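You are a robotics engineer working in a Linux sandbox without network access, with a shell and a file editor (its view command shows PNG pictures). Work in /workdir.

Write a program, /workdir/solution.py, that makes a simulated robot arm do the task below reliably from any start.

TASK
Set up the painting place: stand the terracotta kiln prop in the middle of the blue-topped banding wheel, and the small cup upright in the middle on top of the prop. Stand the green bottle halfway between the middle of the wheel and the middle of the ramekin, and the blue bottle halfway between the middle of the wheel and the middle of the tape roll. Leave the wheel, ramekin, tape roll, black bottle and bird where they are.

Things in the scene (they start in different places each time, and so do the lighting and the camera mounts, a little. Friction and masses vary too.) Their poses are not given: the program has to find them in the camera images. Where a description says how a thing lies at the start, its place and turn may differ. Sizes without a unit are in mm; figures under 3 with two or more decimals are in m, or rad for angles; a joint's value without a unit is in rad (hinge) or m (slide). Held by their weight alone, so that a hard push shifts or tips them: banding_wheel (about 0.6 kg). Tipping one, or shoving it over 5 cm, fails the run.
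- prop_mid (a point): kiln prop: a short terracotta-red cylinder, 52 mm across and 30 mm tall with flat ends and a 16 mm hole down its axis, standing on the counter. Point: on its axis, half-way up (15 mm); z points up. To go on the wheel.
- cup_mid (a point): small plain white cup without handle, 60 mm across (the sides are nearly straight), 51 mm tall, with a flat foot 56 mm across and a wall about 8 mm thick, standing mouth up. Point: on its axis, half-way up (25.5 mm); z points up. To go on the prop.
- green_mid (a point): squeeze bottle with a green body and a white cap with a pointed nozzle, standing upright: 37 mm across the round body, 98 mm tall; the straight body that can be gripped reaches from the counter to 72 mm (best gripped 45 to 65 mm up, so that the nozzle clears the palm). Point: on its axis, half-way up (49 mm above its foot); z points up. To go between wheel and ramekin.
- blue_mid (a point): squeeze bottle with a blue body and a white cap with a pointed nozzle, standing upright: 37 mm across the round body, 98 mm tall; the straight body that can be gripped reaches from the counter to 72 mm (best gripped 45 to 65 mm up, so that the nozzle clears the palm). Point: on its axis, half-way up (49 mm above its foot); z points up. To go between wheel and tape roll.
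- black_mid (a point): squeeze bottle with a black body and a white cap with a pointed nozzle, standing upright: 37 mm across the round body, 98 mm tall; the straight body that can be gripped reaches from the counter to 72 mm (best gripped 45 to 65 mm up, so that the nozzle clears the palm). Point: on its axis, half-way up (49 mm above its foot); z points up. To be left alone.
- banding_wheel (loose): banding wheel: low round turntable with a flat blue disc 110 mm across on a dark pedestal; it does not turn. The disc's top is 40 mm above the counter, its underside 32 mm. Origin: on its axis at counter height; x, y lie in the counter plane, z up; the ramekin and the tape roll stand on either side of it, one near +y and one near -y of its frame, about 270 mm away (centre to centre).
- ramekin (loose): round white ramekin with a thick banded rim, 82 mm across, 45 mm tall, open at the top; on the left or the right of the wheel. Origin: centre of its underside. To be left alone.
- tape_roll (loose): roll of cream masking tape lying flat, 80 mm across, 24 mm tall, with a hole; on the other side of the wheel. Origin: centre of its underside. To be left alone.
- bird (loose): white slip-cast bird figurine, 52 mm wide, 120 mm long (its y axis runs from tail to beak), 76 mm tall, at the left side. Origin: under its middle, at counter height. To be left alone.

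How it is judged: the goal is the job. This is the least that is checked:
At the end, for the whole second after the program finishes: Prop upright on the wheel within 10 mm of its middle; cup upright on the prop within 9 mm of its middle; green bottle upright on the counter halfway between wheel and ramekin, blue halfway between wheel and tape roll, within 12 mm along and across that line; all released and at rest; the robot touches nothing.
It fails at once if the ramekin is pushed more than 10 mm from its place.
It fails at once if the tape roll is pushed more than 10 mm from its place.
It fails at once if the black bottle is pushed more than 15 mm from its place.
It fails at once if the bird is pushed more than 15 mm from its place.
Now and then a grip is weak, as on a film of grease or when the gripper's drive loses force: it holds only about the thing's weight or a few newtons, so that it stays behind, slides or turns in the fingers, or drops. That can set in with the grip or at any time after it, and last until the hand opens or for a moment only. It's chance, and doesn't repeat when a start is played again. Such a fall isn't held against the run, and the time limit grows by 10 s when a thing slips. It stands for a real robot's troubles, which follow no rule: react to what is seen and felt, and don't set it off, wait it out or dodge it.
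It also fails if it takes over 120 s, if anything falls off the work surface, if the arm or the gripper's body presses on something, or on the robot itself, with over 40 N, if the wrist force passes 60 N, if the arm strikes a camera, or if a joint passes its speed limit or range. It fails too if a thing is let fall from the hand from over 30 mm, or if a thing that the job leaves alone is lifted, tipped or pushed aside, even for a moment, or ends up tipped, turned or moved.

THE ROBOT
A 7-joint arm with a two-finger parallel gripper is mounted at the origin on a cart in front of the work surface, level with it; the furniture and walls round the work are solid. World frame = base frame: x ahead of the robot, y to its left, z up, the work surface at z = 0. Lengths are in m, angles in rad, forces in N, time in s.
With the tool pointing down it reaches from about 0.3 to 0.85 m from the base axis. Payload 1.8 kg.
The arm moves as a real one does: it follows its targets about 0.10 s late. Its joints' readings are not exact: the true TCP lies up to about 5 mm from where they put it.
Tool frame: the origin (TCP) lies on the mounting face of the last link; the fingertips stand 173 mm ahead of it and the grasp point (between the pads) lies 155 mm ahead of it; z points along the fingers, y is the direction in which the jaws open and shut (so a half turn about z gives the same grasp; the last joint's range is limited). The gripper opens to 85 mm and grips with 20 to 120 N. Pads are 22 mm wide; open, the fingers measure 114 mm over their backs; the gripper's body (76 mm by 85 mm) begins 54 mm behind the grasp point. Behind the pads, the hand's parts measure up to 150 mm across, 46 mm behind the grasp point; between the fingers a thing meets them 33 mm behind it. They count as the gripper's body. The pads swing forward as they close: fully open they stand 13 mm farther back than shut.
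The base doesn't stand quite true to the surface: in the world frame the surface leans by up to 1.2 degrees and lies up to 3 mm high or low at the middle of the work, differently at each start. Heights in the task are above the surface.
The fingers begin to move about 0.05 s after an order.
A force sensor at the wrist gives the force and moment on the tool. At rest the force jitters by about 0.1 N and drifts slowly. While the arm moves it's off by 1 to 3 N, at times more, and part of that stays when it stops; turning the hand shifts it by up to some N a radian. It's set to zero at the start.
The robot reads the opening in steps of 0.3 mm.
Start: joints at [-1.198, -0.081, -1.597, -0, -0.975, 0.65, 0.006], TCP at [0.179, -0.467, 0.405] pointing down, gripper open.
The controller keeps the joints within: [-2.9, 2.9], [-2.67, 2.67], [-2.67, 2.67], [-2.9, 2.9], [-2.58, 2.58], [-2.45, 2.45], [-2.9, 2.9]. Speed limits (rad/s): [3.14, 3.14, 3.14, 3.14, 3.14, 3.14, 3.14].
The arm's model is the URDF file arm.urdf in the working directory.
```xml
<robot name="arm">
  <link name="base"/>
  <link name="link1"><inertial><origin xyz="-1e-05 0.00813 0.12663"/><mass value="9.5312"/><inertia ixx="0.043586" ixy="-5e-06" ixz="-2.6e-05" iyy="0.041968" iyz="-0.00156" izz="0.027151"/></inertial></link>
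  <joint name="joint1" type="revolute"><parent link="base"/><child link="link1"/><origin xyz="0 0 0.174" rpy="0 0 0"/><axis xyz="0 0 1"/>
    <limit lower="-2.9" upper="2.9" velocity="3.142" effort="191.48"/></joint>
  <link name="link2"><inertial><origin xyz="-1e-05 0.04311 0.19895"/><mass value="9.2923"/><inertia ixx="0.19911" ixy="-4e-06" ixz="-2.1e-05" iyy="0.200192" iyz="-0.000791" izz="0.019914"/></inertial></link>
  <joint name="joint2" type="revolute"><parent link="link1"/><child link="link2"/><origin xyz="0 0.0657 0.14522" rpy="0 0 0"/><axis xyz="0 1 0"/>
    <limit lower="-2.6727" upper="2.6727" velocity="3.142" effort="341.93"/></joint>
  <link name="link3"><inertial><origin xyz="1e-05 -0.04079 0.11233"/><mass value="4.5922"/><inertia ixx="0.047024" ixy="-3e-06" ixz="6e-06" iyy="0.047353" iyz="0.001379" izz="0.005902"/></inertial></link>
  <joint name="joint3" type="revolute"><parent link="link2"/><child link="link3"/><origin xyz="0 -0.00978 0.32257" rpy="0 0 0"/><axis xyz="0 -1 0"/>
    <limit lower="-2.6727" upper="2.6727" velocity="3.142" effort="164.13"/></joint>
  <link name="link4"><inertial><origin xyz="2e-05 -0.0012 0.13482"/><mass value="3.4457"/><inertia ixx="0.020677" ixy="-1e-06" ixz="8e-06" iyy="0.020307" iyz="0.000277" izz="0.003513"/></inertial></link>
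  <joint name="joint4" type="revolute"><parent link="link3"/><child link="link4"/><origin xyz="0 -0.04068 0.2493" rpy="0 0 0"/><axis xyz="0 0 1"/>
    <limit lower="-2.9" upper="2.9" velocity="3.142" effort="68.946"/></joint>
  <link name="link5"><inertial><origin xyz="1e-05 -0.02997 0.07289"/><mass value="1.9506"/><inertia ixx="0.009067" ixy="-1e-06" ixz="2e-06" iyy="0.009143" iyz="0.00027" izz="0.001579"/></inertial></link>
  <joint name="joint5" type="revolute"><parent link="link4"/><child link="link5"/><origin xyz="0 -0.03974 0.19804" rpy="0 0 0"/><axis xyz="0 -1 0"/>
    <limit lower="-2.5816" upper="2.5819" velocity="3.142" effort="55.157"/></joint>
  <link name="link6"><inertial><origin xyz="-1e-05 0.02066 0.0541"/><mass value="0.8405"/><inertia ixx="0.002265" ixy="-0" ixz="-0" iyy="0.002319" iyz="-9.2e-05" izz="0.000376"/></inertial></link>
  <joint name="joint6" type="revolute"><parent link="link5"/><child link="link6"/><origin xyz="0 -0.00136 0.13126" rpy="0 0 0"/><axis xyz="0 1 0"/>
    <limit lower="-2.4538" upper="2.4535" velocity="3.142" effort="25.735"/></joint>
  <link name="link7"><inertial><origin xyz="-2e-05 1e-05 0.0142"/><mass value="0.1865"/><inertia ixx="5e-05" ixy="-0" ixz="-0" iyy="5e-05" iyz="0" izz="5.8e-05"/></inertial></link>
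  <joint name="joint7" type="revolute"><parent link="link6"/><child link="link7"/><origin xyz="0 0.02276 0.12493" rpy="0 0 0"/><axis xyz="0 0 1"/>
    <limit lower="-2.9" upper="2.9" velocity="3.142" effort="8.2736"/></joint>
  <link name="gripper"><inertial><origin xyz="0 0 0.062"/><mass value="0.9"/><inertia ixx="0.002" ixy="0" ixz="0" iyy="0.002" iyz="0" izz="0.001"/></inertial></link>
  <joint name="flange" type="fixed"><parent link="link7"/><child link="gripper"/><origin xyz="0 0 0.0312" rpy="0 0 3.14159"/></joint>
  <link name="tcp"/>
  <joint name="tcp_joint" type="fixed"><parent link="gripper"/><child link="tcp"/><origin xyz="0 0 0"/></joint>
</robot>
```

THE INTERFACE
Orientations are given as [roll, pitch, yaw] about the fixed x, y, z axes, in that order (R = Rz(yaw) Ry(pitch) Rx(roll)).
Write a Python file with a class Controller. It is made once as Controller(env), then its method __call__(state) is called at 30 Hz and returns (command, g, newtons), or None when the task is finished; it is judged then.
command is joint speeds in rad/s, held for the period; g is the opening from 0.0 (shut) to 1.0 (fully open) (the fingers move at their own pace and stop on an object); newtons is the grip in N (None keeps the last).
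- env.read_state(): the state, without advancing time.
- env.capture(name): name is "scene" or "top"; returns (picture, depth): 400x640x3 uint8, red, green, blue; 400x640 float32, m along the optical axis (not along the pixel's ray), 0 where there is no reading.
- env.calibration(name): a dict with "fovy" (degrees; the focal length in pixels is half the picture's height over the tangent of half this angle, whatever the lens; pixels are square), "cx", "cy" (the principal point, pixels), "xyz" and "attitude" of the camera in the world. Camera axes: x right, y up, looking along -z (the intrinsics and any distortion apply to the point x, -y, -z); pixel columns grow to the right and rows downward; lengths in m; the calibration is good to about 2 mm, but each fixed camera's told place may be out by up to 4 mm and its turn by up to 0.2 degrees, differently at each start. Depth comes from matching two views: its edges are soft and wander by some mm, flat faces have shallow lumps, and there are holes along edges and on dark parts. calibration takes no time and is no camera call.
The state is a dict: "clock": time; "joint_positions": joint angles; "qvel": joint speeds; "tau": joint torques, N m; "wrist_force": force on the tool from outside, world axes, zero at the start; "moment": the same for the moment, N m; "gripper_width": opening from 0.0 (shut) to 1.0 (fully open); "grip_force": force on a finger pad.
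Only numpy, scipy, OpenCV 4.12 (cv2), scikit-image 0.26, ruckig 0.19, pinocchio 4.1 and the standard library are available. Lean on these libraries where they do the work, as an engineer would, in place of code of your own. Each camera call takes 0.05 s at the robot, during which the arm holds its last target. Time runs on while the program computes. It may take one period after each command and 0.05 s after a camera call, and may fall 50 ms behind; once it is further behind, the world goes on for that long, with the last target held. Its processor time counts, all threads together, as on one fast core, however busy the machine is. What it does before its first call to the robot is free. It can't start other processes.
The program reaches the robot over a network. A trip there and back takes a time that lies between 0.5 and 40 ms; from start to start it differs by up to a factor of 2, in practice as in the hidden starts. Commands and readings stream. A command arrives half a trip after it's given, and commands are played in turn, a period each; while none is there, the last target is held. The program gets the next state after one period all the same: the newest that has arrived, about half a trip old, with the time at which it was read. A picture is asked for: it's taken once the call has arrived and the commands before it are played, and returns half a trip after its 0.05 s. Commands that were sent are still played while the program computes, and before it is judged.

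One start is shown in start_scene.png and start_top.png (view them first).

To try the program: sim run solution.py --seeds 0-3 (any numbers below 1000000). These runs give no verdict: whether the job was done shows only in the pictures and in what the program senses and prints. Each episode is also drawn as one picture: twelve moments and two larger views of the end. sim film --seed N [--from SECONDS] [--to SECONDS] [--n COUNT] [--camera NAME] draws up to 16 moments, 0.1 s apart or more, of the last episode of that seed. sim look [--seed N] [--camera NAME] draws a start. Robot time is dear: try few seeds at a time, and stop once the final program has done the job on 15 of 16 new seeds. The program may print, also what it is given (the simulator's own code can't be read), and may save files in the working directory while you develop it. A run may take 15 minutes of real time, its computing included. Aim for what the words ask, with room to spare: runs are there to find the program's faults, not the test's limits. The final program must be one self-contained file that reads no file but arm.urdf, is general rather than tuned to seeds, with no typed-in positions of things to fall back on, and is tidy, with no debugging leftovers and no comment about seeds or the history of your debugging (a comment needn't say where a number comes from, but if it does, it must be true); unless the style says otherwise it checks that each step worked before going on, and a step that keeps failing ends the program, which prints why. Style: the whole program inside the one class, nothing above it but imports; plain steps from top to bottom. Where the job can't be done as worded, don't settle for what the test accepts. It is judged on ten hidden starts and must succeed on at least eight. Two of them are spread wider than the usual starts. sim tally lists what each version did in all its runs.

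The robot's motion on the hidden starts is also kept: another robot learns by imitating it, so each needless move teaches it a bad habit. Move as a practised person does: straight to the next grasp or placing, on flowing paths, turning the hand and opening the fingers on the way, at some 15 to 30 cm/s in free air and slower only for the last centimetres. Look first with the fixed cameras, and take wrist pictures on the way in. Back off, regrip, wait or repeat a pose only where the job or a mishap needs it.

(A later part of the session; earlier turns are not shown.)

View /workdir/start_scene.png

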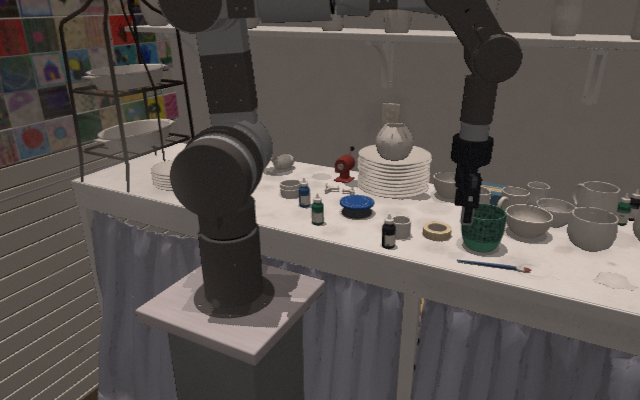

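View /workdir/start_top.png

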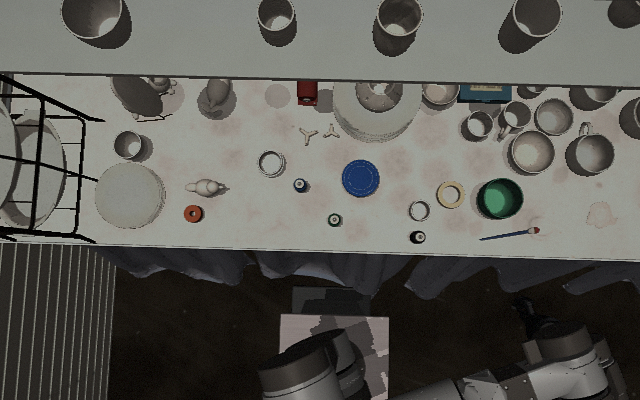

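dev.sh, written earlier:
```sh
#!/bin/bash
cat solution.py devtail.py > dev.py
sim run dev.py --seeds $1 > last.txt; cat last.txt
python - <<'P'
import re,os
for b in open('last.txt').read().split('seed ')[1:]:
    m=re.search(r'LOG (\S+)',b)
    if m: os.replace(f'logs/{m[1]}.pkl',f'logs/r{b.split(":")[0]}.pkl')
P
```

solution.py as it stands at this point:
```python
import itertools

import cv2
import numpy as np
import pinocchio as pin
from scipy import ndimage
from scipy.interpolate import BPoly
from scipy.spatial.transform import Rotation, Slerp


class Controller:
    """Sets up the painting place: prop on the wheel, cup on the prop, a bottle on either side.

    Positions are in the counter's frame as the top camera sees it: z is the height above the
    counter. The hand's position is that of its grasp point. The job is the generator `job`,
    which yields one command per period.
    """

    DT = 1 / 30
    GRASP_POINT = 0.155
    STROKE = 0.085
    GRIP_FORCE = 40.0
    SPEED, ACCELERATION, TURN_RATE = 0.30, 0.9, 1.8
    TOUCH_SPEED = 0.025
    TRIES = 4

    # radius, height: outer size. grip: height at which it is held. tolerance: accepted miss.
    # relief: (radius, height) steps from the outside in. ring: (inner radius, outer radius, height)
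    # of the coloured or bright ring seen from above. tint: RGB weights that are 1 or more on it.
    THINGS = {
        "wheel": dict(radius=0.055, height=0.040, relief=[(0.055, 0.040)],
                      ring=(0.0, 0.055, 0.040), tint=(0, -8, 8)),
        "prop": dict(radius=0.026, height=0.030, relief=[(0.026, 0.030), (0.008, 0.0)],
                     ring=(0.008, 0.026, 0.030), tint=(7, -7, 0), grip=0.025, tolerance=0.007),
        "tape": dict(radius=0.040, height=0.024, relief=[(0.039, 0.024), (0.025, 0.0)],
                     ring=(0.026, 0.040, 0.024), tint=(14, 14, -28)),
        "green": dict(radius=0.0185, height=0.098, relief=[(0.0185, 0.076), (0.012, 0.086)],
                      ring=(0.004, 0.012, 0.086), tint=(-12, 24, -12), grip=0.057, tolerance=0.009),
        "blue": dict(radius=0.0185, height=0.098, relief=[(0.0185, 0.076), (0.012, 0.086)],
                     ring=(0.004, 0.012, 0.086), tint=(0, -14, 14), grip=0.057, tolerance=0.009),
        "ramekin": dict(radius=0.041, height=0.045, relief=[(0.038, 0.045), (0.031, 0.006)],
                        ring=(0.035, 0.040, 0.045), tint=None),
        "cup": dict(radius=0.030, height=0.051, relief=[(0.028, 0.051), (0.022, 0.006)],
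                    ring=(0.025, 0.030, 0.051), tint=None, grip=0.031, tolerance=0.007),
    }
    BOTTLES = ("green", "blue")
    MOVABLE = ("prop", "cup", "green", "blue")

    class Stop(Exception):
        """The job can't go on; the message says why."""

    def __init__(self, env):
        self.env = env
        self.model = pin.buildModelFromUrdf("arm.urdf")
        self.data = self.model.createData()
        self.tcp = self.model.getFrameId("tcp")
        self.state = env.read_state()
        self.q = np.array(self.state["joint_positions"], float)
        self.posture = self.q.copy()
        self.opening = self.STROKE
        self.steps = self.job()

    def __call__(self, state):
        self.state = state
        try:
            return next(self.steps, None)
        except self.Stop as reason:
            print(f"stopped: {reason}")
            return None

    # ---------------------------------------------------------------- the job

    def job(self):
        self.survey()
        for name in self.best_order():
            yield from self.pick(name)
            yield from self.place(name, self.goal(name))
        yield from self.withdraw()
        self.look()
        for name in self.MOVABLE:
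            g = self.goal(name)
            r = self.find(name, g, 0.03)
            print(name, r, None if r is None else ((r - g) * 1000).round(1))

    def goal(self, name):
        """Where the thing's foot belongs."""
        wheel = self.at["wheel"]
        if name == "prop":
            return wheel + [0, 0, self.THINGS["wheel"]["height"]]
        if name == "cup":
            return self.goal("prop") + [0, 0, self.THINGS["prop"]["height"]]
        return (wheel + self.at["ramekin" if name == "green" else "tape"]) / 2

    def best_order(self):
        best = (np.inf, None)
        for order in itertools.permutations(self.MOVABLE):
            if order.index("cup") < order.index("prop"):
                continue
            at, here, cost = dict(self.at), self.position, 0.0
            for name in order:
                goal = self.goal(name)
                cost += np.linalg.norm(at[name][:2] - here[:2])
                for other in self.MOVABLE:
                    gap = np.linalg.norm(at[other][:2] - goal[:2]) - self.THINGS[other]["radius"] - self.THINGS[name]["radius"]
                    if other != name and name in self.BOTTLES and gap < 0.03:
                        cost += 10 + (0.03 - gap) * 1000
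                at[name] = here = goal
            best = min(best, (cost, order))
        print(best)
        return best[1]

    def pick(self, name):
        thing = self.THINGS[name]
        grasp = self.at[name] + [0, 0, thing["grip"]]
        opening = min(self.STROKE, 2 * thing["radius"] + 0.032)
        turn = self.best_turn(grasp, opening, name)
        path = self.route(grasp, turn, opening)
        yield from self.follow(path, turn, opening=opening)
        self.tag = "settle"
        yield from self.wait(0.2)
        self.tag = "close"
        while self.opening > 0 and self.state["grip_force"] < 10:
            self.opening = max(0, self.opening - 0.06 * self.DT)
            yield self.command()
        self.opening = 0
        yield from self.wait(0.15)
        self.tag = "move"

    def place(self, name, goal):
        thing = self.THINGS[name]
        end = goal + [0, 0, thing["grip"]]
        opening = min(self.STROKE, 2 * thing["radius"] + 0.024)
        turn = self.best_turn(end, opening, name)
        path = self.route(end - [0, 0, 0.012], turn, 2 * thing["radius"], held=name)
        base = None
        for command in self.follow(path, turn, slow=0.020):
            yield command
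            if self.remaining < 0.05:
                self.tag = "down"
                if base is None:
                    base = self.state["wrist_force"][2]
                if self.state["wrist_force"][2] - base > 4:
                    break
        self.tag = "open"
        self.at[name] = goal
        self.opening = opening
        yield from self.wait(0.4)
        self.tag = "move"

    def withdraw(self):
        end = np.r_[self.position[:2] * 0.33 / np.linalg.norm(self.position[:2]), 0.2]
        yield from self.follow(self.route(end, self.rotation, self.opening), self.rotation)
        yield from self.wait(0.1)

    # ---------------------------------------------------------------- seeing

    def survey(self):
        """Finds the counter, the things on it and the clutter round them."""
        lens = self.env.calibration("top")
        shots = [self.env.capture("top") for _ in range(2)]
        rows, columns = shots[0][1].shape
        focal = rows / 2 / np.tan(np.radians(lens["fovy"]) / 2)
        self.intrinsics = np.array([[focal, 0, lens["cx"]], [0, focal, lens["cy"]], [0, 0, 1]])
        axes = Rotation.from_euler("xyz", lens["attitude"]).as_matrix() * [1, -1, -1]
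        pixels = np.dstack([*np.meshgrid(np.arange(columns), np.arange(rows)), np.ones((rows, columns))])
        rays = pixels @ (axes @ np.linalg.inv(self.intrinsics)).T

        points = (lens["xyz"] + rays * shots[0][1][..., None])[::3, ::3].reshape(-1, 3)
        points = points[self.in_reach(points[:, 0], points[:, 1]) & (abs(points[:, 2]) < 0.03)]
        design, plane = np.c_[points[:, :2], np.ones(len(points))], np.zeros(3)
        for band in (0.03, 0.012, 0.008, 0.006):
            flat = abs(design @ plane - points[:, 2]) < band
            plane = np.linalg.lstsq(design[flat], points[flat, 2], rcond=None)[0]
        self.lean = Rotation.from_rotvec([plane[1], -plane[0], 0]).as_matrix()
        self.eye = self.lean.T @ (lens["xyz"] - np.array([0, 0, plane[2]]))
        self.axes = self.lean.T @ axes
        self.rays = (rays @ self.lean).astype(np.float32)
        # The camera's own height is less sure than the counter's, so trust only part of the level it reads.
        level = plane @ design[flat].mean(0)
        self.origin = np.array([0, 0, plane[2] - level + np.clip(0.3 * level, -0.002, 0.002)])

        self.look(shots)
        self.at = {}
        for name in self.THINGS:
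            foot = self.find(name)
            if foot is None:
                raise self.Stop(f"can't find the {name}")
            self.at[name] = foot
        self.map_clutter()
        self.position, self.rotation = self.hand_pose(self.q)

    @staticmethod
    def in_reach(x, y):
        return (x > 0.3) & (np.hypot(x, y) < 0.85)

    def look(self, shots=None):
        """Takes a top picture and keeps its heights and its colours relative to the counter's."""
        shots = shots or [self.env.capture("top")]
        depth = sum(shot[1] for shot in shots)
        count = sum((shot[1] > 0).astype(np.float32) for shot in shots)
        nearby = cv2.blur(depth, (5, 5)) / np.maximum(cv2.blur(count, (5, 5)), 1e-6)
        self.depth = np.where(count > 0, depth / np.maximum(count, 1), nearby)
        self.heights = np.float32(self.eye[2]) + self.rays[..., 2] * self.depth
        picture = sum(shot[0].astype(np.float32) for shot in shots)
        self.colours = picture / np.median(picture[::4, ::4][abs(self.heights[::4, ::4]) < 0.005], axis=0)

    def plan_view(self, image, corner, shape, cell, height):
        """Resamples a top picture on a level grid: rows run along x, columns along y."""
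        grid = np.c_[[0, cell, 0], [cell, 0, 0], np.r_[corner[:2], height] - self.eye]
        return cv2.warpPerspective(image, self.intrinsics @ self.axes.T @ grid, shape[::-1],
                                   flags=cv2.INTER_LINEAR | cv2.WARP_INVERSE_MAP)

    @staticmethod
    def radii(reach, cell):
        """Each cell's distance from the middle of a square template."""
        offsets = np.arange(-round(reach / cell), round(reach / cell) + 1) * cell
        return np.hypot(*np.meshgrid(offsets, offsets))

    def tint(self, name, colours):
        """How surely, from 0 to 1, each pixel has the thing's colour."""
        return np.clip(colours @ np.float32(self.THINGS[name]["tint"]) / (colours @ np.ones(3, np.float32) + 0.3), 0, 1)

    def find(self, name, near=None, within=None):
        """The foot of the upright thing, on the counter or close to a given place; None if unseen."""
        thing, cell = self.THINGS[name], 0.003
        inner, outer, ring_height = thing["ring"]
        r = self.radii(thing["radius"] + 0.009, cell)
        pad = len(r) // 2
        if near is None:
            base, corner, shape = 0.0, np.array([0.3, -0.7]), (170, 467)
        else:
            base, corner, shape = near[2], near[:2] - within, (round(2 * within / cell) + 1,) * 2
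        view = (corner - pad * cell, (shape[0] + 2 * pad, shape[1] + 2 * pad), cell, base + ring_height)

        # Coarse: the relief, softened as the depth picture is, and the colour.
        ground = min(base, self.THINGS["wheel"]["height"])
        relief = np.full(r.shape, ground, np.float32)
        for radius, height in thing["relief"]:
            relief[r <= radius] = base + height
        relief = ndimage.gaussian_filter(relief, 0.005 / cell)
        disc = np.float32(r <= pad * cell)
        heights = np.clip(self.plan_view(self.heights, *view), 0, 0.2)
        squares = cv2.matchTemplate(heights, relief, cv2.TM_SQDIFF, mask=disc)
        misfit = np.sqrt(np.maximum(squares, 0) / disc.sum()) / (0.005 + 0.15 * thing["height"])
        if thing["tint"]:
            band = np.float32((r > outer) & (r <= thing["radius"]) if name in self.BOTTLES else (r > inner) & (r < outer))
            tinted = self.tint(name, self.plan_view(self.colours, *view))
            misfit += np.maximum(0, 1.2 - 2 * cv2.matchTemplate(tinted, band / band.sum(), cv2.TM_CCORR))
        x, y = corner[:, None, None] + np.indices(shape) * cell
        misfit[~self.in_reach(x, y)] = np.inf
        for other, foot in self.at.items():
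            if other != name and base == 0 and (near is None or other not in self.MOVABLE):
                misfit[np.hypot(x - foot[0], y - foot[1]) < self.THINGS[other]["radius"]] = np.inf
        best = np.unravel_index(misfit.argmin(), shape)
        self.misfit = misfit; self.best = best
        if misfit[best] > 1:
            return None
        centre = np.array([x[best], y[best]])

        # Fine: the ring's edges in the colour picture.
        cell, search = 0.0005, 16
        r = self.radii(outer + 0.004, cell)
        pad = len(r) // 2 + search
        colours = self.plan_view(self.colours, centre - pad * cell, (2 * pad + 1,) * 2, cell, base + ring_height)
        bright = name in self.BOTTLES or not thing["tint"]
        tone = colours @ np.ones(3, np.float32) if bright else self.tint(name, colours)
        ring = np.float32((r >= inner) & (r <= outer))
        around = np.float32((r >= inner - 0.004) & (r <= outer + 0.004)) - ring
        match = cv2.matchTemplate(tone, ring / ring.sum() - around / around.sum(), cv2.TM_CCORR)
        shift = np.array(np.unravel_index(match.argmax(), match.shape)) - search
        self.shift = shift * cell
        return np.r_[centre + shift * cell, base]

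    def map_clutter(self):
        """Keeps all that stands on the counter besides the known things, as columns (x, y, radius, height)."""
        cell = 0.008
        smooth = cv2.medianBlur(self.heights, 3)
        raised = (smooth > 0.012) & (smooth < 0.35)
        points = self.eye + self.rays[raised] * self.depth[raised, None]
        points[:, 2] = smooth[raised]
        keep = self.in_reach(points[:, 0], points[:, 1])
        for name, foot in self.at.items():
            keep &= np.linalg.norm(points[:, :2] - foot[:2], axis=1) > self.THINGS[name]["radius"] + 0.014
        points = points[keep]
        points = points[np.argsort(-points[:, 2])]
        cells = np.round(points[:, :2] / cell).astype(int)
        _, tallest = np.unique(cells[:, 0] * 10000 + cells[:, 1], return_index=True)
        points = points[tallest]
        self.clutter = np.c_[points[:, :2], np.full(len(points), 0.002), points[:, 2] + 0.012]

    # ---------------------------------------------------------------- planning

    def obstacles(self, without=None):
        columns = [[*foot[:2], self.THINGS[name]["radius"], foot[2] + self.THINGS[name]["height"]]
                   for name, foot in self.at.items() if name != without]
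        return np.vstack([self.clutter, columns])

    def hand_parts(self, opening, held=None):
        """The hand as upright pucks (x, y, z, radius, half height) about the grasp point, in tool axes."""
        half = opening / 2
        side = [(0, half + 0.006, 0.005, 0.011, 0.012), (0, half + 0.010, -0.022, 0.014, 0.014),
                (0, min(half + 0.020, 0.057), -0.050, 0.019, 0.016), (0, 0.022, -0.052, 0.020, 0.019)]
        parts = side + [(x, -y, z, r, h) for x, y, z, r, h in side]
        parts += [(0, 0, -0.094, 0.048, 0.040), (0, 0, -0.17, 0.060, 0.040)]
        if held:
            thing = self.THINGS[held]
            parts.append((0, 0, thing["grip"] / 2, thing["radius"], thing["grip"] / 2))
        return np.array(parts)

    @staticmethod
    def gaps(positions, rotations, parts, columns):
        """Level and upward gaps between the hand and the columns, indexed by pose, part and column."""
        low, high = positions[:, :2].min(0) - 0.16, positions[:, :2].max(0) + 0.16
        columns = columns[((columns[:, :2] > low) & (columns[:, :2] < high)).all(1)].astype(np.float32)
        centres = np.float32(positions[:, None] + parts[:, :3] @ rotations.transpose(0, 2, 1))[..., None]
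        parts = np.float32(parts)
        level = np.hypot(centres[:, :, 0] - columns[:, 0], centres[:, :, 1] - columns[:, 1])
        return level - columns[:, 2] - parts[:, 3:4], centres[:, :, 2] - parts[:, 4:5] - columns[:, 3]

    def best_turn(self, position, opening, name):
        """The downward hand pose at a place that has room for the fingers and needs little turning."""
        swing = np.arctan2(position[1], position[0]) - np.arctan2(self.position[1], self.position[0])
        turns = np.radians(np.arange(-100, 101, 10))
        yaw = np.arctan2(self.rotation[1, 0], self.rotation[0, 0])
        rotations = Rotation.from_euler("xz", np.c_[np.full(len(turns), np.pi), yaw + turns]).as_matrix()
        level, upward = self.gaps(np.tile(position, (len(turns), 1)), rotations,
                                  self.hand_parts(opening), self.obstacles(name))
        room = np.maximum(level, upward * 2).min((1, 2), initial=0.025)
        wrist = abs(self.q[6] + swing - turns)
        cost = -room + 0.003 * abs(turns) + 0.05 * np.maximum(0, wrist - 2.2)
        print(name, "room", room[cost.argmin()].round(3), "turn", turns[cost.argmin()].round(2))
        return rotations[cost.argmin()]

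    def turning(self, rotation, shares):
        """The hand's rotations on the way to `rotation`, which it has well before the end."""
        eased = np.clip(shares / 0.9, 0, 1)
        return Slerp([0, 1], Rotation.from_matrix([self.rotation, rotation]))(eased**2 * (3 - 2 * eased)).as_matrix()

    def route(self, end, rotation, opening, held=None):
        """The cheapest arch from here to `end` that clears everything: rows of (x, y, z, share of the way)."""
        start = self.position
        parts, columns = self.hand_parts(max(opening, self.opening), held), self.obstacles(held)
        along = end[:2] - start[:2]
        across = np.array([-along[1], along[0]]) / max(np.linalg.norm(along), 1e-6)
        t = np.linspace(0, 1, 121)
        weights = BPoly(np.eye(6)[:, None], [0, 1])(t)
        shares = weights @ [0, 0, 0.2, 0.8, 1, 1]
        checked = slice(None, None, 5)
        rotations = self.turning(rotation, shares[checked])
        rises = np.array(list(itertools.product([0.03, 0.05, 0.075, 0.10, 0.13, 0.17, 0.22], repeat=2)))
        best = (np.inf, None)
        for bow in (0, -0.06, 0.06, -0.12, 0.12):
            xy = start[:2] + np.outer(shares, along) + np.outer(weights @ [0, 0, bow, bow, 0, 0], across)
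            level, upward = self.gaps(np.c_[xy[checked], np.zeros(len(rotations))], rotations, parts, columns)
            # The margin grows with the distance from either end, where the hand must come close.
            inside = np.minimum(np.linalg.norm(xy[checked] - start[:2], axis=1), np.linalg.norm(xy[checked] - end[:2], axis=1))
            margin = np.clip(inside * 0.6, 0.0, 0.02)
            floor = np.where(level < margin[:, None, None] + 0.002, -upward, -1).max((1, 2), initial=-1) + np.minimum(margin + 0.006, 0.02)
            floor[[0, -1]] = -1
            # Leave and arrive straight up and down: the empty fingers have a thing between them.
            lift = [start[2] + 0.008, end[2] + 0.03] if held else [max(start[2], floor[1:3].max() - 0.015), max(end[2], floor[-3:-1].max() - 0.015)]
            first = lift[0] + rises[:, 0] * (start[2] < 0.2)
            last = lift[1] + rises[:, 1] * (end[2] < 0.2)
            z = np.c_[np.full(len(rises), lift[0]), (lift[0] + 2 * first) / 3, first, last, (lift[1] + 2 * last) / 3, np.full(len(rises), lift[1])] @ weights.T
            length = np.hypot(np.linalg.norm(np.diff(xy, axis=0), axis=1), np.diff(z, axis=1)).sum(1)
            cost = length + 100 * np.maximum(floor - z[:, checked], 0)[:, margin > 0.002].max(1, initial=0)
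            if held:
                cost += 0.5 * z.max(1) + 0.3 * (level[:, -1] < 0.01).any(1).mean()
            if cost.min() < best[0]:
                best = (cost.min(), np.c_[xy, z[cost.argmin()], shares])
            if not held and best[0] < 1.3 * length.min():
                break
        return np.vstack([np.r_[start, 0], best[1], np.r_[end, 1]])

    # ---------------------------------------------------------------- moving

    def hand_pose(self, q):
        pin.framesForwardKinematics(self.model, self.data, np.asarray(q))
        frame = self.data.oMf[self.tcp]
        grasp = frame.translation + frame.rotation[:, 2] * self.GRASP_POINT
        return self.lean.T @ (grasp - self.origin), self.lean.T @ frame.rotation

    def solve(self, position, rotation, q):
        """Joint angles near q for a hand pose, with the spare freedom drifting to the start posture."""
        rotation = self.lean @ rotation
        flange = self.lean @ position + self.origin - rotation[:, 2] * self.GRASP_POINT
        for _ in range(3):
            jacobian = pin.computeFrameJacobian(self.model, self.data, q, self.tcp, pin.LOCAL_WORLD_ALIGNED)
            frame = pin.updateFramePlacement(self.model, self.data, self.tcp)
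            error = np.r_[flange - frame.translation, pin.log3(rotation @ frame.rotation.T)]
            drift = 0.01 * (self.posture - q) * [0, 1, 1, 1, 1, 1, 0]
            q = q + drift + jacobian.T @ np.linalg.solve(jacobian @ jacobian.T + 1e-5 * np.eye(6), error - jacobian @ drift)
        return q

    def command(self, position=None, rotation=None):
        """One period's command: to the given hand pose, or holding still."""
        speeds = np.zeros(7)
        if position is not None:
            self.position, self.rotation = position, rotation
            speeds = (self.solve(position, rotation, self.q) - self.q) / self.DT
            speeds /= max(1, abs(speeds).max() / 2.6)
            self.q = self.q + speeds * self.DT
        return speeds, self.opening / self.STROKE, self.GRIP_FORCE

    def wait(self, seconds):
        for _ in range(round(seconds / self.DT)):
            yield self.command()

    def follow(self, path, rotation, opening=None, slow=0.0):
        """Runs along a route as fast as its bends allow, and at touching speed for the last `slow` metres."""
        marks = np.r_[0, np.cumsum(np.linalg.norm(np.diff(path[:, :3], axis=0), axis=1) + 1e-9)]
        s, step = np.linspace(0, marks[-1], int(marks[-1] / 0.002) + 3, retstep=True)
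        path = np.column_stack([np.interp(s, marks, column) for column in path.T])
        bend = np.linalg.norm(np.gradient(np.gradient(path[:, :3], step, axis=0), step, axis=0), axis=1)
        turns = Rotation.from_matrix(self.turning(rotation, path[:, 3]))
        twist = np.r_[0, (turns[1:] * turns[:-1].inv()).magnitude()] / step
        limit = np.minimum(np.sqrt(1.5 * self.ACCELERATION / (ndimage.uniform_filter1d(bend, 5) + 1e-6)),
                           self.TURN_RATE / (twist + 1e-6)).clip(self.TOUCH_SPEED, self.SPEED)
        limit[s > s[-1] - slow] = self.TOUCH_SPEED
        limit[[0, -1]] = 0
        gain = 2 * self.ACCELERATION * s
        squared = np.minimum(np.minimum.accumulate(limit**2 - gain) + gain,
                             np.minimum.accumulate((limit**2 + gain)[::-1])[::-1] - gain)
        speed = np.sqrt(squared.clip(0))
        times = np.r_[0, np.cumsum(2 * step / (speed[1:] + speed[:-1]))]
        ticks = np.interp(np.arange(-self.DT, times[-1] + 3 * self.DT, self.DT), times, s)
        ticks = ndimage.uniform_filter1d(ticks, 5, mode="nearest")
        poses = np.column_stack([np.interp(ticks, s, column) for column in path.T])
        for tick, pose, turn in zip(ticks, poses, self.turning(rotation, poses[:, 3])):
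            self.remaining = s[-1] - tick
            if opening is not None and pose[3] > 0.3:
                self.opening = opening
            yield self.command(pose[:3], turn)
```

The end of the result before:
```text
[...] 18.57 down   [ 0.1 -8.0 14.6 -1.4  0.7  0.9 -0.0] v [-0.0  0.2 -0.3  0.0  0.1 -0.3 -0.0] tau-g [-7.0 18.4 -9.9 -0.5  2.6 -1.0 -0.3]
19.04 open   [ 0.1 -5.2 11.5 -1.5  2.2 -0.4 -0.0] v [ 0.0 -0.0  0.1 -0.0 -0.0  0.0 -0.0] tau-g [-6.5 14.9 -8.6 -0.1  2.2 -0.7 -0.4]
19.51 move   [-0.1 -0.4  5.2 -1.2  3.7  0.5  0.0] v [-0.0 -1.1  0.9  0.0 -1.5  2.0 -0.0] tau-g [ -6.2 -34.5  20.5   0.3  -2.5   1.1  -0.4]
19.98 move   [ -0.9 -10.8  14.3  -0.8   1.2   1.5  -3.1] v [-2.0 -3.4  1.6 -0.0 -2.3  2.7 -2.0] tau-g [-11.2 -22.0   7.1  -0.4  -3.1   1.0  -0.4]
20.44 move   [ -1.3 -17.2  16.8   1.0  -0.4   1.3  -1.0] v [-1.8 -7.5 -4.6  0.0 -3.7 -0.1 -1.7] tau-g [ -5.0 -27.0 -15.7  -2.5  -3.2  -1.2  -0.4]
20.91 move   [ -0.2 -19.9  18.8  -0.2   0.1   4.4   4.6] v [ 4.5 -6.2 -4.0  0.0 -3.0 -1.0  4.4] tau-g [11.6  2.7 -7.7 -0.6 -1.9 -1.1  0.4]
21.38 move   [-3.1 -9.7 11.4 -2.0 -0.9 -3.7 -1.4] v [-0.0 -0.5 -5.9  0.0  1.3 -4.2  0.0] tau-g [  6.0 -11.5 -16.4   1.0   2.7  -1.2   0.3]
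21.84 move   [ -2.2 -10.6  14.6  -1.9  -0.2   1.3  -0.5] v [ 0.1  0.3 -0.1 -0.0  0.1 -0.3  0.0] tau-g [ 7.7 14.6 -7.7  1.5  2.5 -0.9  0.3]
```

```bash
cd /workdir; cat > ed.py <<'E'
import re
s=open('solution.py').read()
def between(a,b,new):
    global s
    i=s.index(a);j=s.index(b,i);s=s[:i]+new+s[j:]
def rep(a,b):
    global s
    assert s.count(a)==1,(a,s.count(a));s=s.replace(a,b)
rep('''    GRIP_FORCE = 40.0
''','''    START = (-1.198, -0.081, -1.597, 0.0, -0.975, 0.65, 0.006)
    GRIP_FORCE = 25.0
''')
rep('''        self.q = np.array(self.state["joint_positions"], float)
        self.posture = self.q.copy()
''','''        self.q = np.array(self.START)  # the arm's joint target, which the speed commands add up to
''')
rep("(self.posture - q)","(self.START - q)")
between("    def job(self):","    # ---------------------------------------------------------------- seeing",'''    def job(self):
        self.survey()
        tries = dict.fromkeys(self.MOVABLE, 0)
        while not all(map(self.in_place, self.MOVABLE)):
            name, goal = self.next_move()
            tries[name] += 1
            if tries[name] > self.TRIES:
                raise self.Stop(f"the {name} is still not in place after {self.TRIES} tries")
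            yield from self.reach(name, goal)
            self.check_placed()
            if name == "cup" and goal[2] > 0 and not self.in_place("prop"):
                continue
            worked = (yield from self.grip(name)) and (yield from self.put_down(name, self.goal(name) if goal[2] > 0 else goal))
            if not worked or all(map(self.in_place, self.MOVABLE)):
                yield from self.withdraw()
                self.find_again()

    def goal(self, name):
        """Where the thing's foot belongs."""
        if name == "prop":
            return self.at["wheel"] + [0, 0, self.THINGS["wheel"]["height"]]
        if name == "cup":
            prop = self.at["prop"] if self.in_place("prop") else self.goal("prop")
            return prop + [0, 0, self.THINGS["prop"]["height"]]
        return (self.at["wheel"] + self.at["ramekin" if name == "green" else "tape"]) / 2

    def in_place(self, name):
        return np.linalg.norm(self.at[name] - self.goal(name)) < self.THINGS[name]["tolerance"]

    def nearest_to_goal(self, name, at):
        """The gap between the thing at its goal and the nearest other movable thing, and that thing."""
        goal, radius = self.goal(name), self.THINGS[name]["radius"]
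        return min((np.linalg.norm(at[other][:2] - goal[:2]) - self.THINGS[other]["radius"] - radius, other)
                   for other in self.MOVABLE if other != name and (name, other) != ("cup", "prop"))

    def next_move(self):
        """The first move of the shortest order in which every goal is free when its turn comes."""
        left = [name for name in self.MOVABLE if not self.in_place(name) or name == "cup" and not self.in_place("prop")]
        orders = []
        for order in itertools.permutations(left):
            if "prop" in order and order.index("cup") < order.index("prop"):
                continue
            at, here, cost = dict(self.at), self.position, 0.0
            for name in order:
                gap = self.nearest_to_goal(name, at)[0]
                cost += np.linalg.norm(at[name][:2] - here[:2]) + 10 * max(0, 0.04 - gap) + 10 * (gap < 0.012)
                at[name] = here = self.goal(name)
            orders.append((cost, order[0]))
        name = min(orders)[1]
        gap, other = self.nearest_to_goal(name, self.at)
        return (name, self.goal(name)) if gap >= 0.012 else (other, self.free_spot(other))

    def reach(self, name, goal):
        """Brings the open fingers round the thing, turned so that they also have room at the goal."""
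        thing = self.THINGS[name]
        grasp = [0, 0, thing["grip"]]
        opening = min(self.STROKE, 2 * thing["radius"] + 0.032)
        turn = self.best_turn(name, opening, self.at[name] + grasp, goal + grasp)
        path = self.route(self.at[name] + grasp, turn, opening)
        yield from self.follow(path, turn, opening, slow=[(0.03, 0.12)])

    def grip(self, name):
        """Closes the fingers, feeling which of them meets the thing first. True if it is held."""
        diameter = 2 * self.THINGS[name]["radius"]
        felt = []
        while self.opening > diameter - 0.012 and self.state["grip_force"] < 4:
            self.opening -= 0.07 * self.DT
            yield self.command()
            felt.append((self.width(), self.state["moment"] @ self.rotation[:, 0]))
        position = self.hand_pose(self.state["joint_positions"])[0]
        self.opening = 0.0
        yield from self.wait(0.1)
        self.held_width = self.width()
        if abs(self.held_width - diameter) > 0.006:
            print(f"missed the {name}")
            return False
        jaws = self.rotation[:, 1]
        shift = ((self.at[name] - position) @ jaws - self.off_centre(np.array(felt), diameter)) * jaws
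        print(name, "shift", (shift * 1000).round(1), "w", round(self.held_width * 1000, 1))
        self.origin = self.origin - shift
        self.position = self.position + shift
        return True

    @staticmethod
    def off_centre(felt, diameter):
        """How far along the jaws the thing stood from their middle, from (width, wrist moment) while closing."""
        widths, moments = felt[felt[:, 0] > diameter].T
        splits = range(3, len(widths))
        steps = [(moments[i:].mean() - moments[max(0, i - 5):i].mean()) for i in splits]
        scores = [abs(step) / np.sqrt(1 / min(i, 5) + 1 / (len(widths) - i)) for i, step in zip(splits, steps)]
        if max(scores, default=0) < 0.025:
            return 0.0
        best = int(np.argmax(scores))
        first = splits[best]
        return -np.sign(steps[best]) * (widths[first - 1:first + 1].mean() - diameter + 0.001) / 2

    def put_down(self, name, goal):
        """Carries the held thing to the goal, lowers it until it is felt to stand, and lets go."""
        thing = self.THINGS[name]
        end = goal + [0, 0, thing["grip"]]
        opening = min(self.STROKE, 2 * thing["radius"] + 0.024)
        turn = self.best_turn(name, opening, end)
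        path = self.route(end - [0, 0, 0.012], turn, 2 * thing["radius"], held=name)
        forces, standing = [], False
        for command in self.follow(path, turn, slow=[(0.04, 0.08), (0.018, self.TOUCH_SPEED)]):
            yield command
            if self.width() < self.held_width - 0.006:
                print(f"the {name} slipped out of the fingers")
                return False
            forces.append(self.state["wrist_force"][2])
            free = np.median(forces[-20:])
            if np.linalg.norm(self.position[:2] - end[:2]) < 0.005 and forces[-1] > free + 4.5:
                yield from self.wait(0.07)
                standing = self.state["wrist_force"][2] > free + 4.5
                if standing:
                    break
        print(name, "down", standing, round((self.position[2] - end[2]) * 1000, 1))
        self.opening = opening
        while self.width() < min(opening - 0.004, self.held_width + 0.014):
            yield self.command()
        self.at[name] = goal
        self.unchecked.add(name)
        return standing

    def withdraw(self):
        """Takes the hand up and back from the counter, out of the top camera's way."""
        end = np.r_[self.position[:2] * 0.34 / np.linalg.norm(self.position[:2]), 0.2]
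        opening = max(self.opening, 0.06)
        yield from self.follow(self.route(end, self.rotation, opening), self.rotation, opening)

    def check_placed(self):
        """Measures where the things put down since the last look now stand, if the arm leaves them in view."""
        if self.unchecked:
            self.look()
        for name in list(self.unchecked):
            foot = self.find(name, self.at[name], 0.02)
            print("check", name, None if foot is None else ((foot - self.goal(name)) * 1000).round(1))
            if foot is not None:
                self.at[name] = foot
                self.unchecked.remove(name)

    def find_again(self):
        """Finds the movable things anew: at their goals, on the wheel or anywhere on the counter."""
        self.look()
        self.unchecked.clear()
        on_wheel = self.goal("prop")
        for name in self.MOVABLE:
            foot = self.find(name, self.at[name], 0.02)
            if foot is None and name == "prop" and self.find("cup", self.goal("cup"), 0.02) is not None:
                continue
            if foot is None:
                foot = self.find(name, on_wheel, 0.05)
            if foot is None:
                foot = self.find(name)
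            if foot is None:
                raise self.Stop(f"can't find the {name} standing anywhere")
            self.at[name] = foot
            print("final", name, ((foot - self.goal(name)) * 1000).round(1))

''')
rep("        self.at = {}\n","        self.at, self.unchecked = {}, set()\n")
rep("        self.lean = Rotation","        self.edge = np.percentile(points[flat, 0], 1)\n        self.lean = Rotation")
rep("if misfit[best] > 1:","if misfit[best] > (1 if thing['tint'] or base else 0.7):")
between("        parts = side + [","        if held:",'''        side += [(0, 0.008, -0.094, 0.041, 0.040)]
        parts = side + [(x, -y, z, r, h) for x, y, z, r, h in side] + [(0, 0, -0.17, 0.060, 0.040)]
''')
between("    def best_turn(","    def turning(",'''    def free_spot(self, name):
        """A roomy place on the counter close to the thing and clear of all goals."""
        spots = np.mgrid[self.edge + 0.07:0.65:0.02, -0.5:0.5:0.02].reshape(2, -1).T
        columns = np.vstack([self.obstacles(name), [[*self.goal(bottle)[:2], 0.02, 0] for bottle in self.BOTTLES]])
        room = (distance.cdist(spots, columns[:, :2]) - columns[:, 2]).min(1)
        cost = np.linalg.norm(spots - self.at[name][:2], axis=1) - 10 * np.minimum(room, 0.08)
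        return np.r_[spots[cost.argmin()], 0]

    def best_turn(self, name, opening, position, later=None):
        """The downward hand rotation that has room at a position, and if it can at a later one, with little turning."""
        swing = np.arctan2(position[1], position[0]) - np.arctan2(self.position[1], self.position[0])
        turns = np.radians(np.arange(-100, 101, 10))
        yaw = np.arctan2(self.rotation[1, 0], self.rotation[0, 0])
        rotations = Rotation.from_euler("xz", np.c_[np.full(len(turns), np.pi), yaw + turns]).as_matrix()

        def room(place):
            level, upward = self.gaps(np.tile(place, (len(turns), 1)), rotations, self.hand_parts(opening), self.obstacles(name))
            return np.maximum(level, upward * 2).min((1, 2), initial=0.022)

        wrist = abs(self.q[6] + swing - turns)
        cost = 0.003 * abs(turns) + 0.05 * np.maximum(0, wrist - 2.2) - room(position)
        if later is not None:
            cost -= 0.4 * room(later)
        print(name, "room", room(position)[cost.argmin()].round(3), "turn", turns[cost.argmin()].round(2))
        return rotations[cost.argmin()]

''')
rep("from scipy.spatial.transform","from scipy.spatial import distance\nfrom scipy.spatial.transform")
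between("        rises = np.array(list(","    # ---------------------------------------------------------------- moving",'''        # The arch's feet: the hand goes straight up and down while it has a thing between the fingers.
        if held:
            feet = start[2] + 0.006, end[2] + 0.03
        else:
            feet = [columns[np.linalg.norm(columns[:, :2] - point[:2], axis=1) < 0.02, 3].max(initial=point[2]) for point in (start, end)]
        rises = [np.arange(0.03 if foot > point[2] else -0.06, 0.22, 0.012) for foot, point in zip(feet, (start, end))]
        first, last = (np.array(list(itertools.product(*rises))) + feet).T
        z = np.column_stack(np.broadcast_arrays(feet[0], first, first, last, last, feet[1])) @ weights.T
        best = (np.inf, None)
        for bow in (0, -0.06, 0.06, -0.12, 0.12):
            xy = start[:2] + np.outer(shares, along) + np.outer(weights @ [0, 0, bow, bow, 0, 0], across)
            level, upward = self.gaps(np.c_[xy[checked], np.zeros(len(rotations))], rotations, parts, columns)
            # The margin shrinks towards either end, where the hand has to come close.
            margin = np.minimum(0.5 * distance.cdist(xy[checked], [start[:2], end[:2]]).min(1), 0.02)
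            floor = np.where(level < margin[:, None, None], -upward, -1).max((1, 2), initial=-1) + margin
            length = np.hypot(np.linalg.norm(np.diff(xy, axis=0), axis=1), np.diff(z, axis=1)).sum(1)
            cost = length + 100 * (floor - z[:, checked])[:, margin > 0.002].max(1, initial=0)
            if held:
                # Carry low, over bare counter and away from its edge, where a drop does least harm.
                cost += 0.5 * z.max(1) + 0.3 * (level[:, -1] < 0.01).any(1).mean() + 5 * max(0, self.edge + 0.06 - xy[:, 0].mean())
            if cost.min() < best[0]:
                best = (cost.min(), np.c_[xy, z[cost.argmin()], shares])
            if not held and best[0] < 1.25 * length.min():
                break
        return np.vstack([np.r_[start, 0], best[1], np.r_[end, 1]])

''')
rep('''    def hand_pose(self, q):''','''    def width(self):
        return self.state["gripper_width"] * self.STROKE

    def hand_pose(self, q):''')
rep("opening=None, slow=0.0):","opening=None, slow=()):")
rep('''and at touching speed for the last `slow` metres."""''','''and within each (distance, speed) of `slow` at its end."""''')
rep("        limit[s > s[-1] - slow] = self.TOUCH_SPEED\n","""        for stretch, speed in slow:
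            limit[s > s[-1] - stretch] = limit[s > s[-1] - stretch].clip(max=speed)
""")
rep("""        for tick, pose, turn in zip(ticks, poses, self.turning(rotation, poses[:, 3])):
            self.remaining = s[-1] - tick
""","""        for pose, turn in zip(poses, self.turning(rotation, poses[:, 3])):
""")
open('solution.py','w').write(s)
E
python ed.py; time ./dev.sh 2-7
```

```text
seed 2: ran (34.0 s, 0.19 s of it while the program computed)
  peaks (forces smoothed over 0.04 s; joint_speed as a share of its limit): {'wrist_N': 17.59, 'joint_speed': 0.44}
  printed:
    blue room 0.022 turn 0.0
    blue shift [ 1.3  0.5 -0. ] w 35.6
    blue room 0.022 turn 0.0
    blue down True -4.6
    green room 0.022 turn -0.7
    check blue [ 0.5 -6.5  0. ]
    green shift [-1.3  0.4  0. ] w 35.6
    green room 0.022 turn 0.0
    green down True -3.4
    prop room 0.022 turn 0.17
    check green None
    prop shift [-1.7  0.3  0. ] w 50.3
    prop room 0.016 turn 0.0
    the prop slipped out of the fingers
    final prop [-121.5 -170.5  -40. ]
    final cup [-175.5  323.5  -70. ]
    final green [0.5 0.5 0. ]
    final blue [ 0.5 -6.5  0. ]
    prop room 0.022 turn 0.0
    prop shift [13.5 -2.1 -0. ] w 49.8
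    prop room 0.016 turn 0.0
    prop down True -4.7
    cup room 0.022 turn 1.75
    check prop [-12.   0.   0.]
    prop room 0.016 turn 0.0
    prop shift [-0.   1.2 -0. ] w 49.8
    prop room 0.016 turn 0.0
    prop down True -3.7
    cup room 0.022 turn 0.0
    check prop [ 2. -1.  0.]
    cup shift [ 0.  -1.5  0. ] w 57.2
    cup room 0.022 turn 0.0
    cup down True -4.1
    final cup [0.  1.5 0. ]
    final green [0.5 0.5 0. ]
    final blue [ 0.5 -6.5  0. ]
    LOG 0.3425_0.0267
seed 3: ran (24.11 s, 0.17 s of it while the program computed)
  peaks (forces smoothed over 0.04 s; joint_speed as a share of its limit): {'wrist_N': 15.27, 'joint_speed': 0.63}
  printed:
    blue room 0.022 turn -0.17
    blue shift [-5. -1.  0.] w 35.8
    blue room 0.022 turn 0.0
    blue down True -2.2
    green room 0.022 turn 0.52
    check blue None
    green shift [-2.9 -2.5  0. ] w 35.6
    green room 0.02 turn 0.0
    green down True -5.6
    prop room 0.006 turn 1.05
    check blue [ 0.5 -6.5  0. ]
    check green None
    prop shift [ 0.  -0.1  0. ] w 50.3
    prop room 0.016 turn 0.0
    prop down True -2.6
    cup room 0.022 turn 0.0
    check prop [ 1.5 -2.5  0. ]
    check green [0.  4.5 0. ]
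    cup shift [ 0.8 -4.   0. ] w 59.0
    cup room 0.022 turn 0.0
    cup down True -3.4
    final cup [0.5 1.5 0. ]
    final green [-1.  5.  0.]
    final blue [ 0.5 -6.5  0. ]
    LOG 0.3323_0.0391
seed 4: ran (26.27 s, 0.22 s of it while the program computed)
  peaks (forces smoothed over 0.04 s; joint_speed as a share of its limit): {'wrist_N': 21.29, 'joint_speed': 0.51}
  printed:
    prop room 0.022 turn 0.0
    prop shift [-7.4 -2.8  0. ] w 49.8
    prop room 0.016 turn 0.0
    prop down True -3.7
    green room 0.022 turn 0.52
    check prop [ 2. -2.  0.]
    green shift [ 3.   3.7 -0. ] w 35.8
    green room 0.022 turn 0.0
    green down True -10.0
    cup room 0.022 turn 0.35
    check green [-0.5 -4.5  0. ]
    cup shift [-1.  -2.8  0. ] w 58.8
    cup room 0.022 turn 0.0
    the cup slipped out of the fingers
    final prop [ 2. -2.  0.]
    final cup [-111.5  -62.   -70. ]
    final green [ 0. -4.  0.]
    final blue [-65.2 263.2   0. ]
    cup room 0.022 turn 0.0
    cup shift [-0.1 -0.4  0. ] w 58.5
    cup room 0.022 turn 0.0
    cup down True -4.0
    blue room 0.022 turn -0.87
    check cup [ 2.  -0.5  0. ]
    blue shift [-1.5 -0.6  0. ] w 35.6
    blue room 0.022 turn 0.0
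    blue down True -4.1
    final cup [ 2.  -0.5  0. ]
    final green [-0.5 -4.5  0. ]
    final blue [-1.   3.5  0. ]
    LOG 0.3836_0.0593
seed 5: ran (26.48 s, 0.13 s of it while the program computed)
  peaks (forces smoothed over 0.04 s; joint_speed as a share of its limit): {'wrist_N': 15.1, 'joint_speed': 0.42}
  printed:
    prop room 0.022 turn 0.0
    prop shift [-5.3 -2.   0. ] w 51.0
    prop room 0.016 turn 0.0
    prop down True -1.6
    cup room 0.022 turn 0.0
    check prop [1.5 2.  0. ]
    cup shift [ 9.1  3.5 -0. ] w 57.2
    cup room 0.022 turn 0.0
    cup down True -2.2
    green room 0.022 turn 0.0
    check cup [-6.5 -4.   0. ]
    green shift [-7.1 -2.7  0. ] w 35.6
    green room 0.022 turn 0.0
    green down True -3.8
    blue room 0.022 turn 0.7
    check green [ 1.  -6.5  0. ]
    blue shift [-0.7 -1.3  0. ] w 35.6
    blue room 0.022 turn 0.0
    blue down True -2.6
    cup room 0.022 turn 0.0
    check blue None
    cup shift [ 0.7  1.2 -0. ] w 58.0
    cup room 0.022 turn 0.0
    cup down True -2.3
    final cup [ 1.  -0.5  0. ]
    final green [ 2.  -4.5  0. ]
    final blue [-2.   4.5  0. ]
    LOG 0.3397_0.0271
seed 6: ran (30.27 s, 0.18 s of it while the program computed)
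  peaks (forces smoothed over 0.04 s; joint_speed as a share of its limit): {'wrist_N': 28.06, 'joint_speed': 0.31}
  printed:
    prop room 0.022 turn -0.35
    prop shift [-3.3 -0.1  0. ] w 51.3
    prop room 0.016 turn 0.0
    prop down True -1.4
    green room 0.022 turn 0.0
    check prop [ 2.5 -2.   0. ]
    green shift [ 1.6  0.  -0. ] w 35.6
    green room 0.022 turn 0.0
    green down True -3.2
    blue room 0.022 turn 0.52
    check green [ 0.5 -2.   0. ]
    blue shift [-1.4 -0.8  0. ] w 35.3
    blue room 0.022 turn 0.0
    blue down True -3.5
    cup room 0.022 turn 0.0
    check blue [-1.  3.  0.]
    cup shift [-1.3 -0.8  0. ] w 59.0
    cup room 0.022 turn 0.0
    cup down True 17.6
    final cup [ 3.5 -6.5  0. ]
    final green [ 0.5 -2.5  0. ]
    final blue [-1.  3.  0.]
    cup room 0.022 turn 0.0
    cup shift [ 2.   1.2 -0. ] w 59.0
    cup room 0.022 turn 0.0
    cup down True -2.2
    final cup [1. 0. 0.]
    final green [ 0.5 -2.5  0. ]
    final blue [-1.  3.  0.]
    LOG 0.3704_0.0296
seed 7: ran (22.58 s, 0.15 s of it while the program computed)
  peaks (forces smoothed over 0.04 s; joint_speed as a share of its limit): {'wrist_N': 19.94, 'joint_speed': 0.53}
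  printed:
    green room 0.02 turn 0.35
    green shift [ 0.9  0.8 -0. ] w 35.3
    green room 0.022 turn 0.17
    green down True -5.0
    blue room 0.022 turn -0.87
    check green [ 0.  -3.5  0. ]
    blue shift [-2.6 -0.   0. ] w 35.6
    blue room 0.022 turn 0.0
    blue down True -3.8
    prop room 0.022 turn 1.4
    check blue [ 2.  -3.5  0. ]
    prop shift [ 0.1  0.7 -0. ] w 51.6
    prop room 0.016 turn 0.0
    prop down True -3.3
    cup room 0.01 turn -0.17
    check prop [-2.  -2.5  0. ]
    cup shift [-1.1 -3.3  0. ] w 58.8
    cup room 0.022 turn 0.0
    cup down True -4.4
    final cup [0.5 1.5 0. ]
    final green [ 0.  -3.5  0. ]
    final blue [ 2.  -3.5  0. ]
    LOG 0.3508_0.0400
seed 2 drawn, picture: /workdir/pics/film_16_2.png
seed 3 drawn, picture: /workdir/pics/film_16_3.png
seed 4 drawn, picture: /workdir/pics/film_16_4.png
seed 5 drawn, picture: /workdir/pics/film_16_5.png
seed 6 drawn, picture: /workdir/pics/film_16_6.png
seed 7 drawn, picture: /workdir/pics/film_16_7.png
6 run

real	4m19.098s
user	0m0.125s
sys	0m0.011s
```

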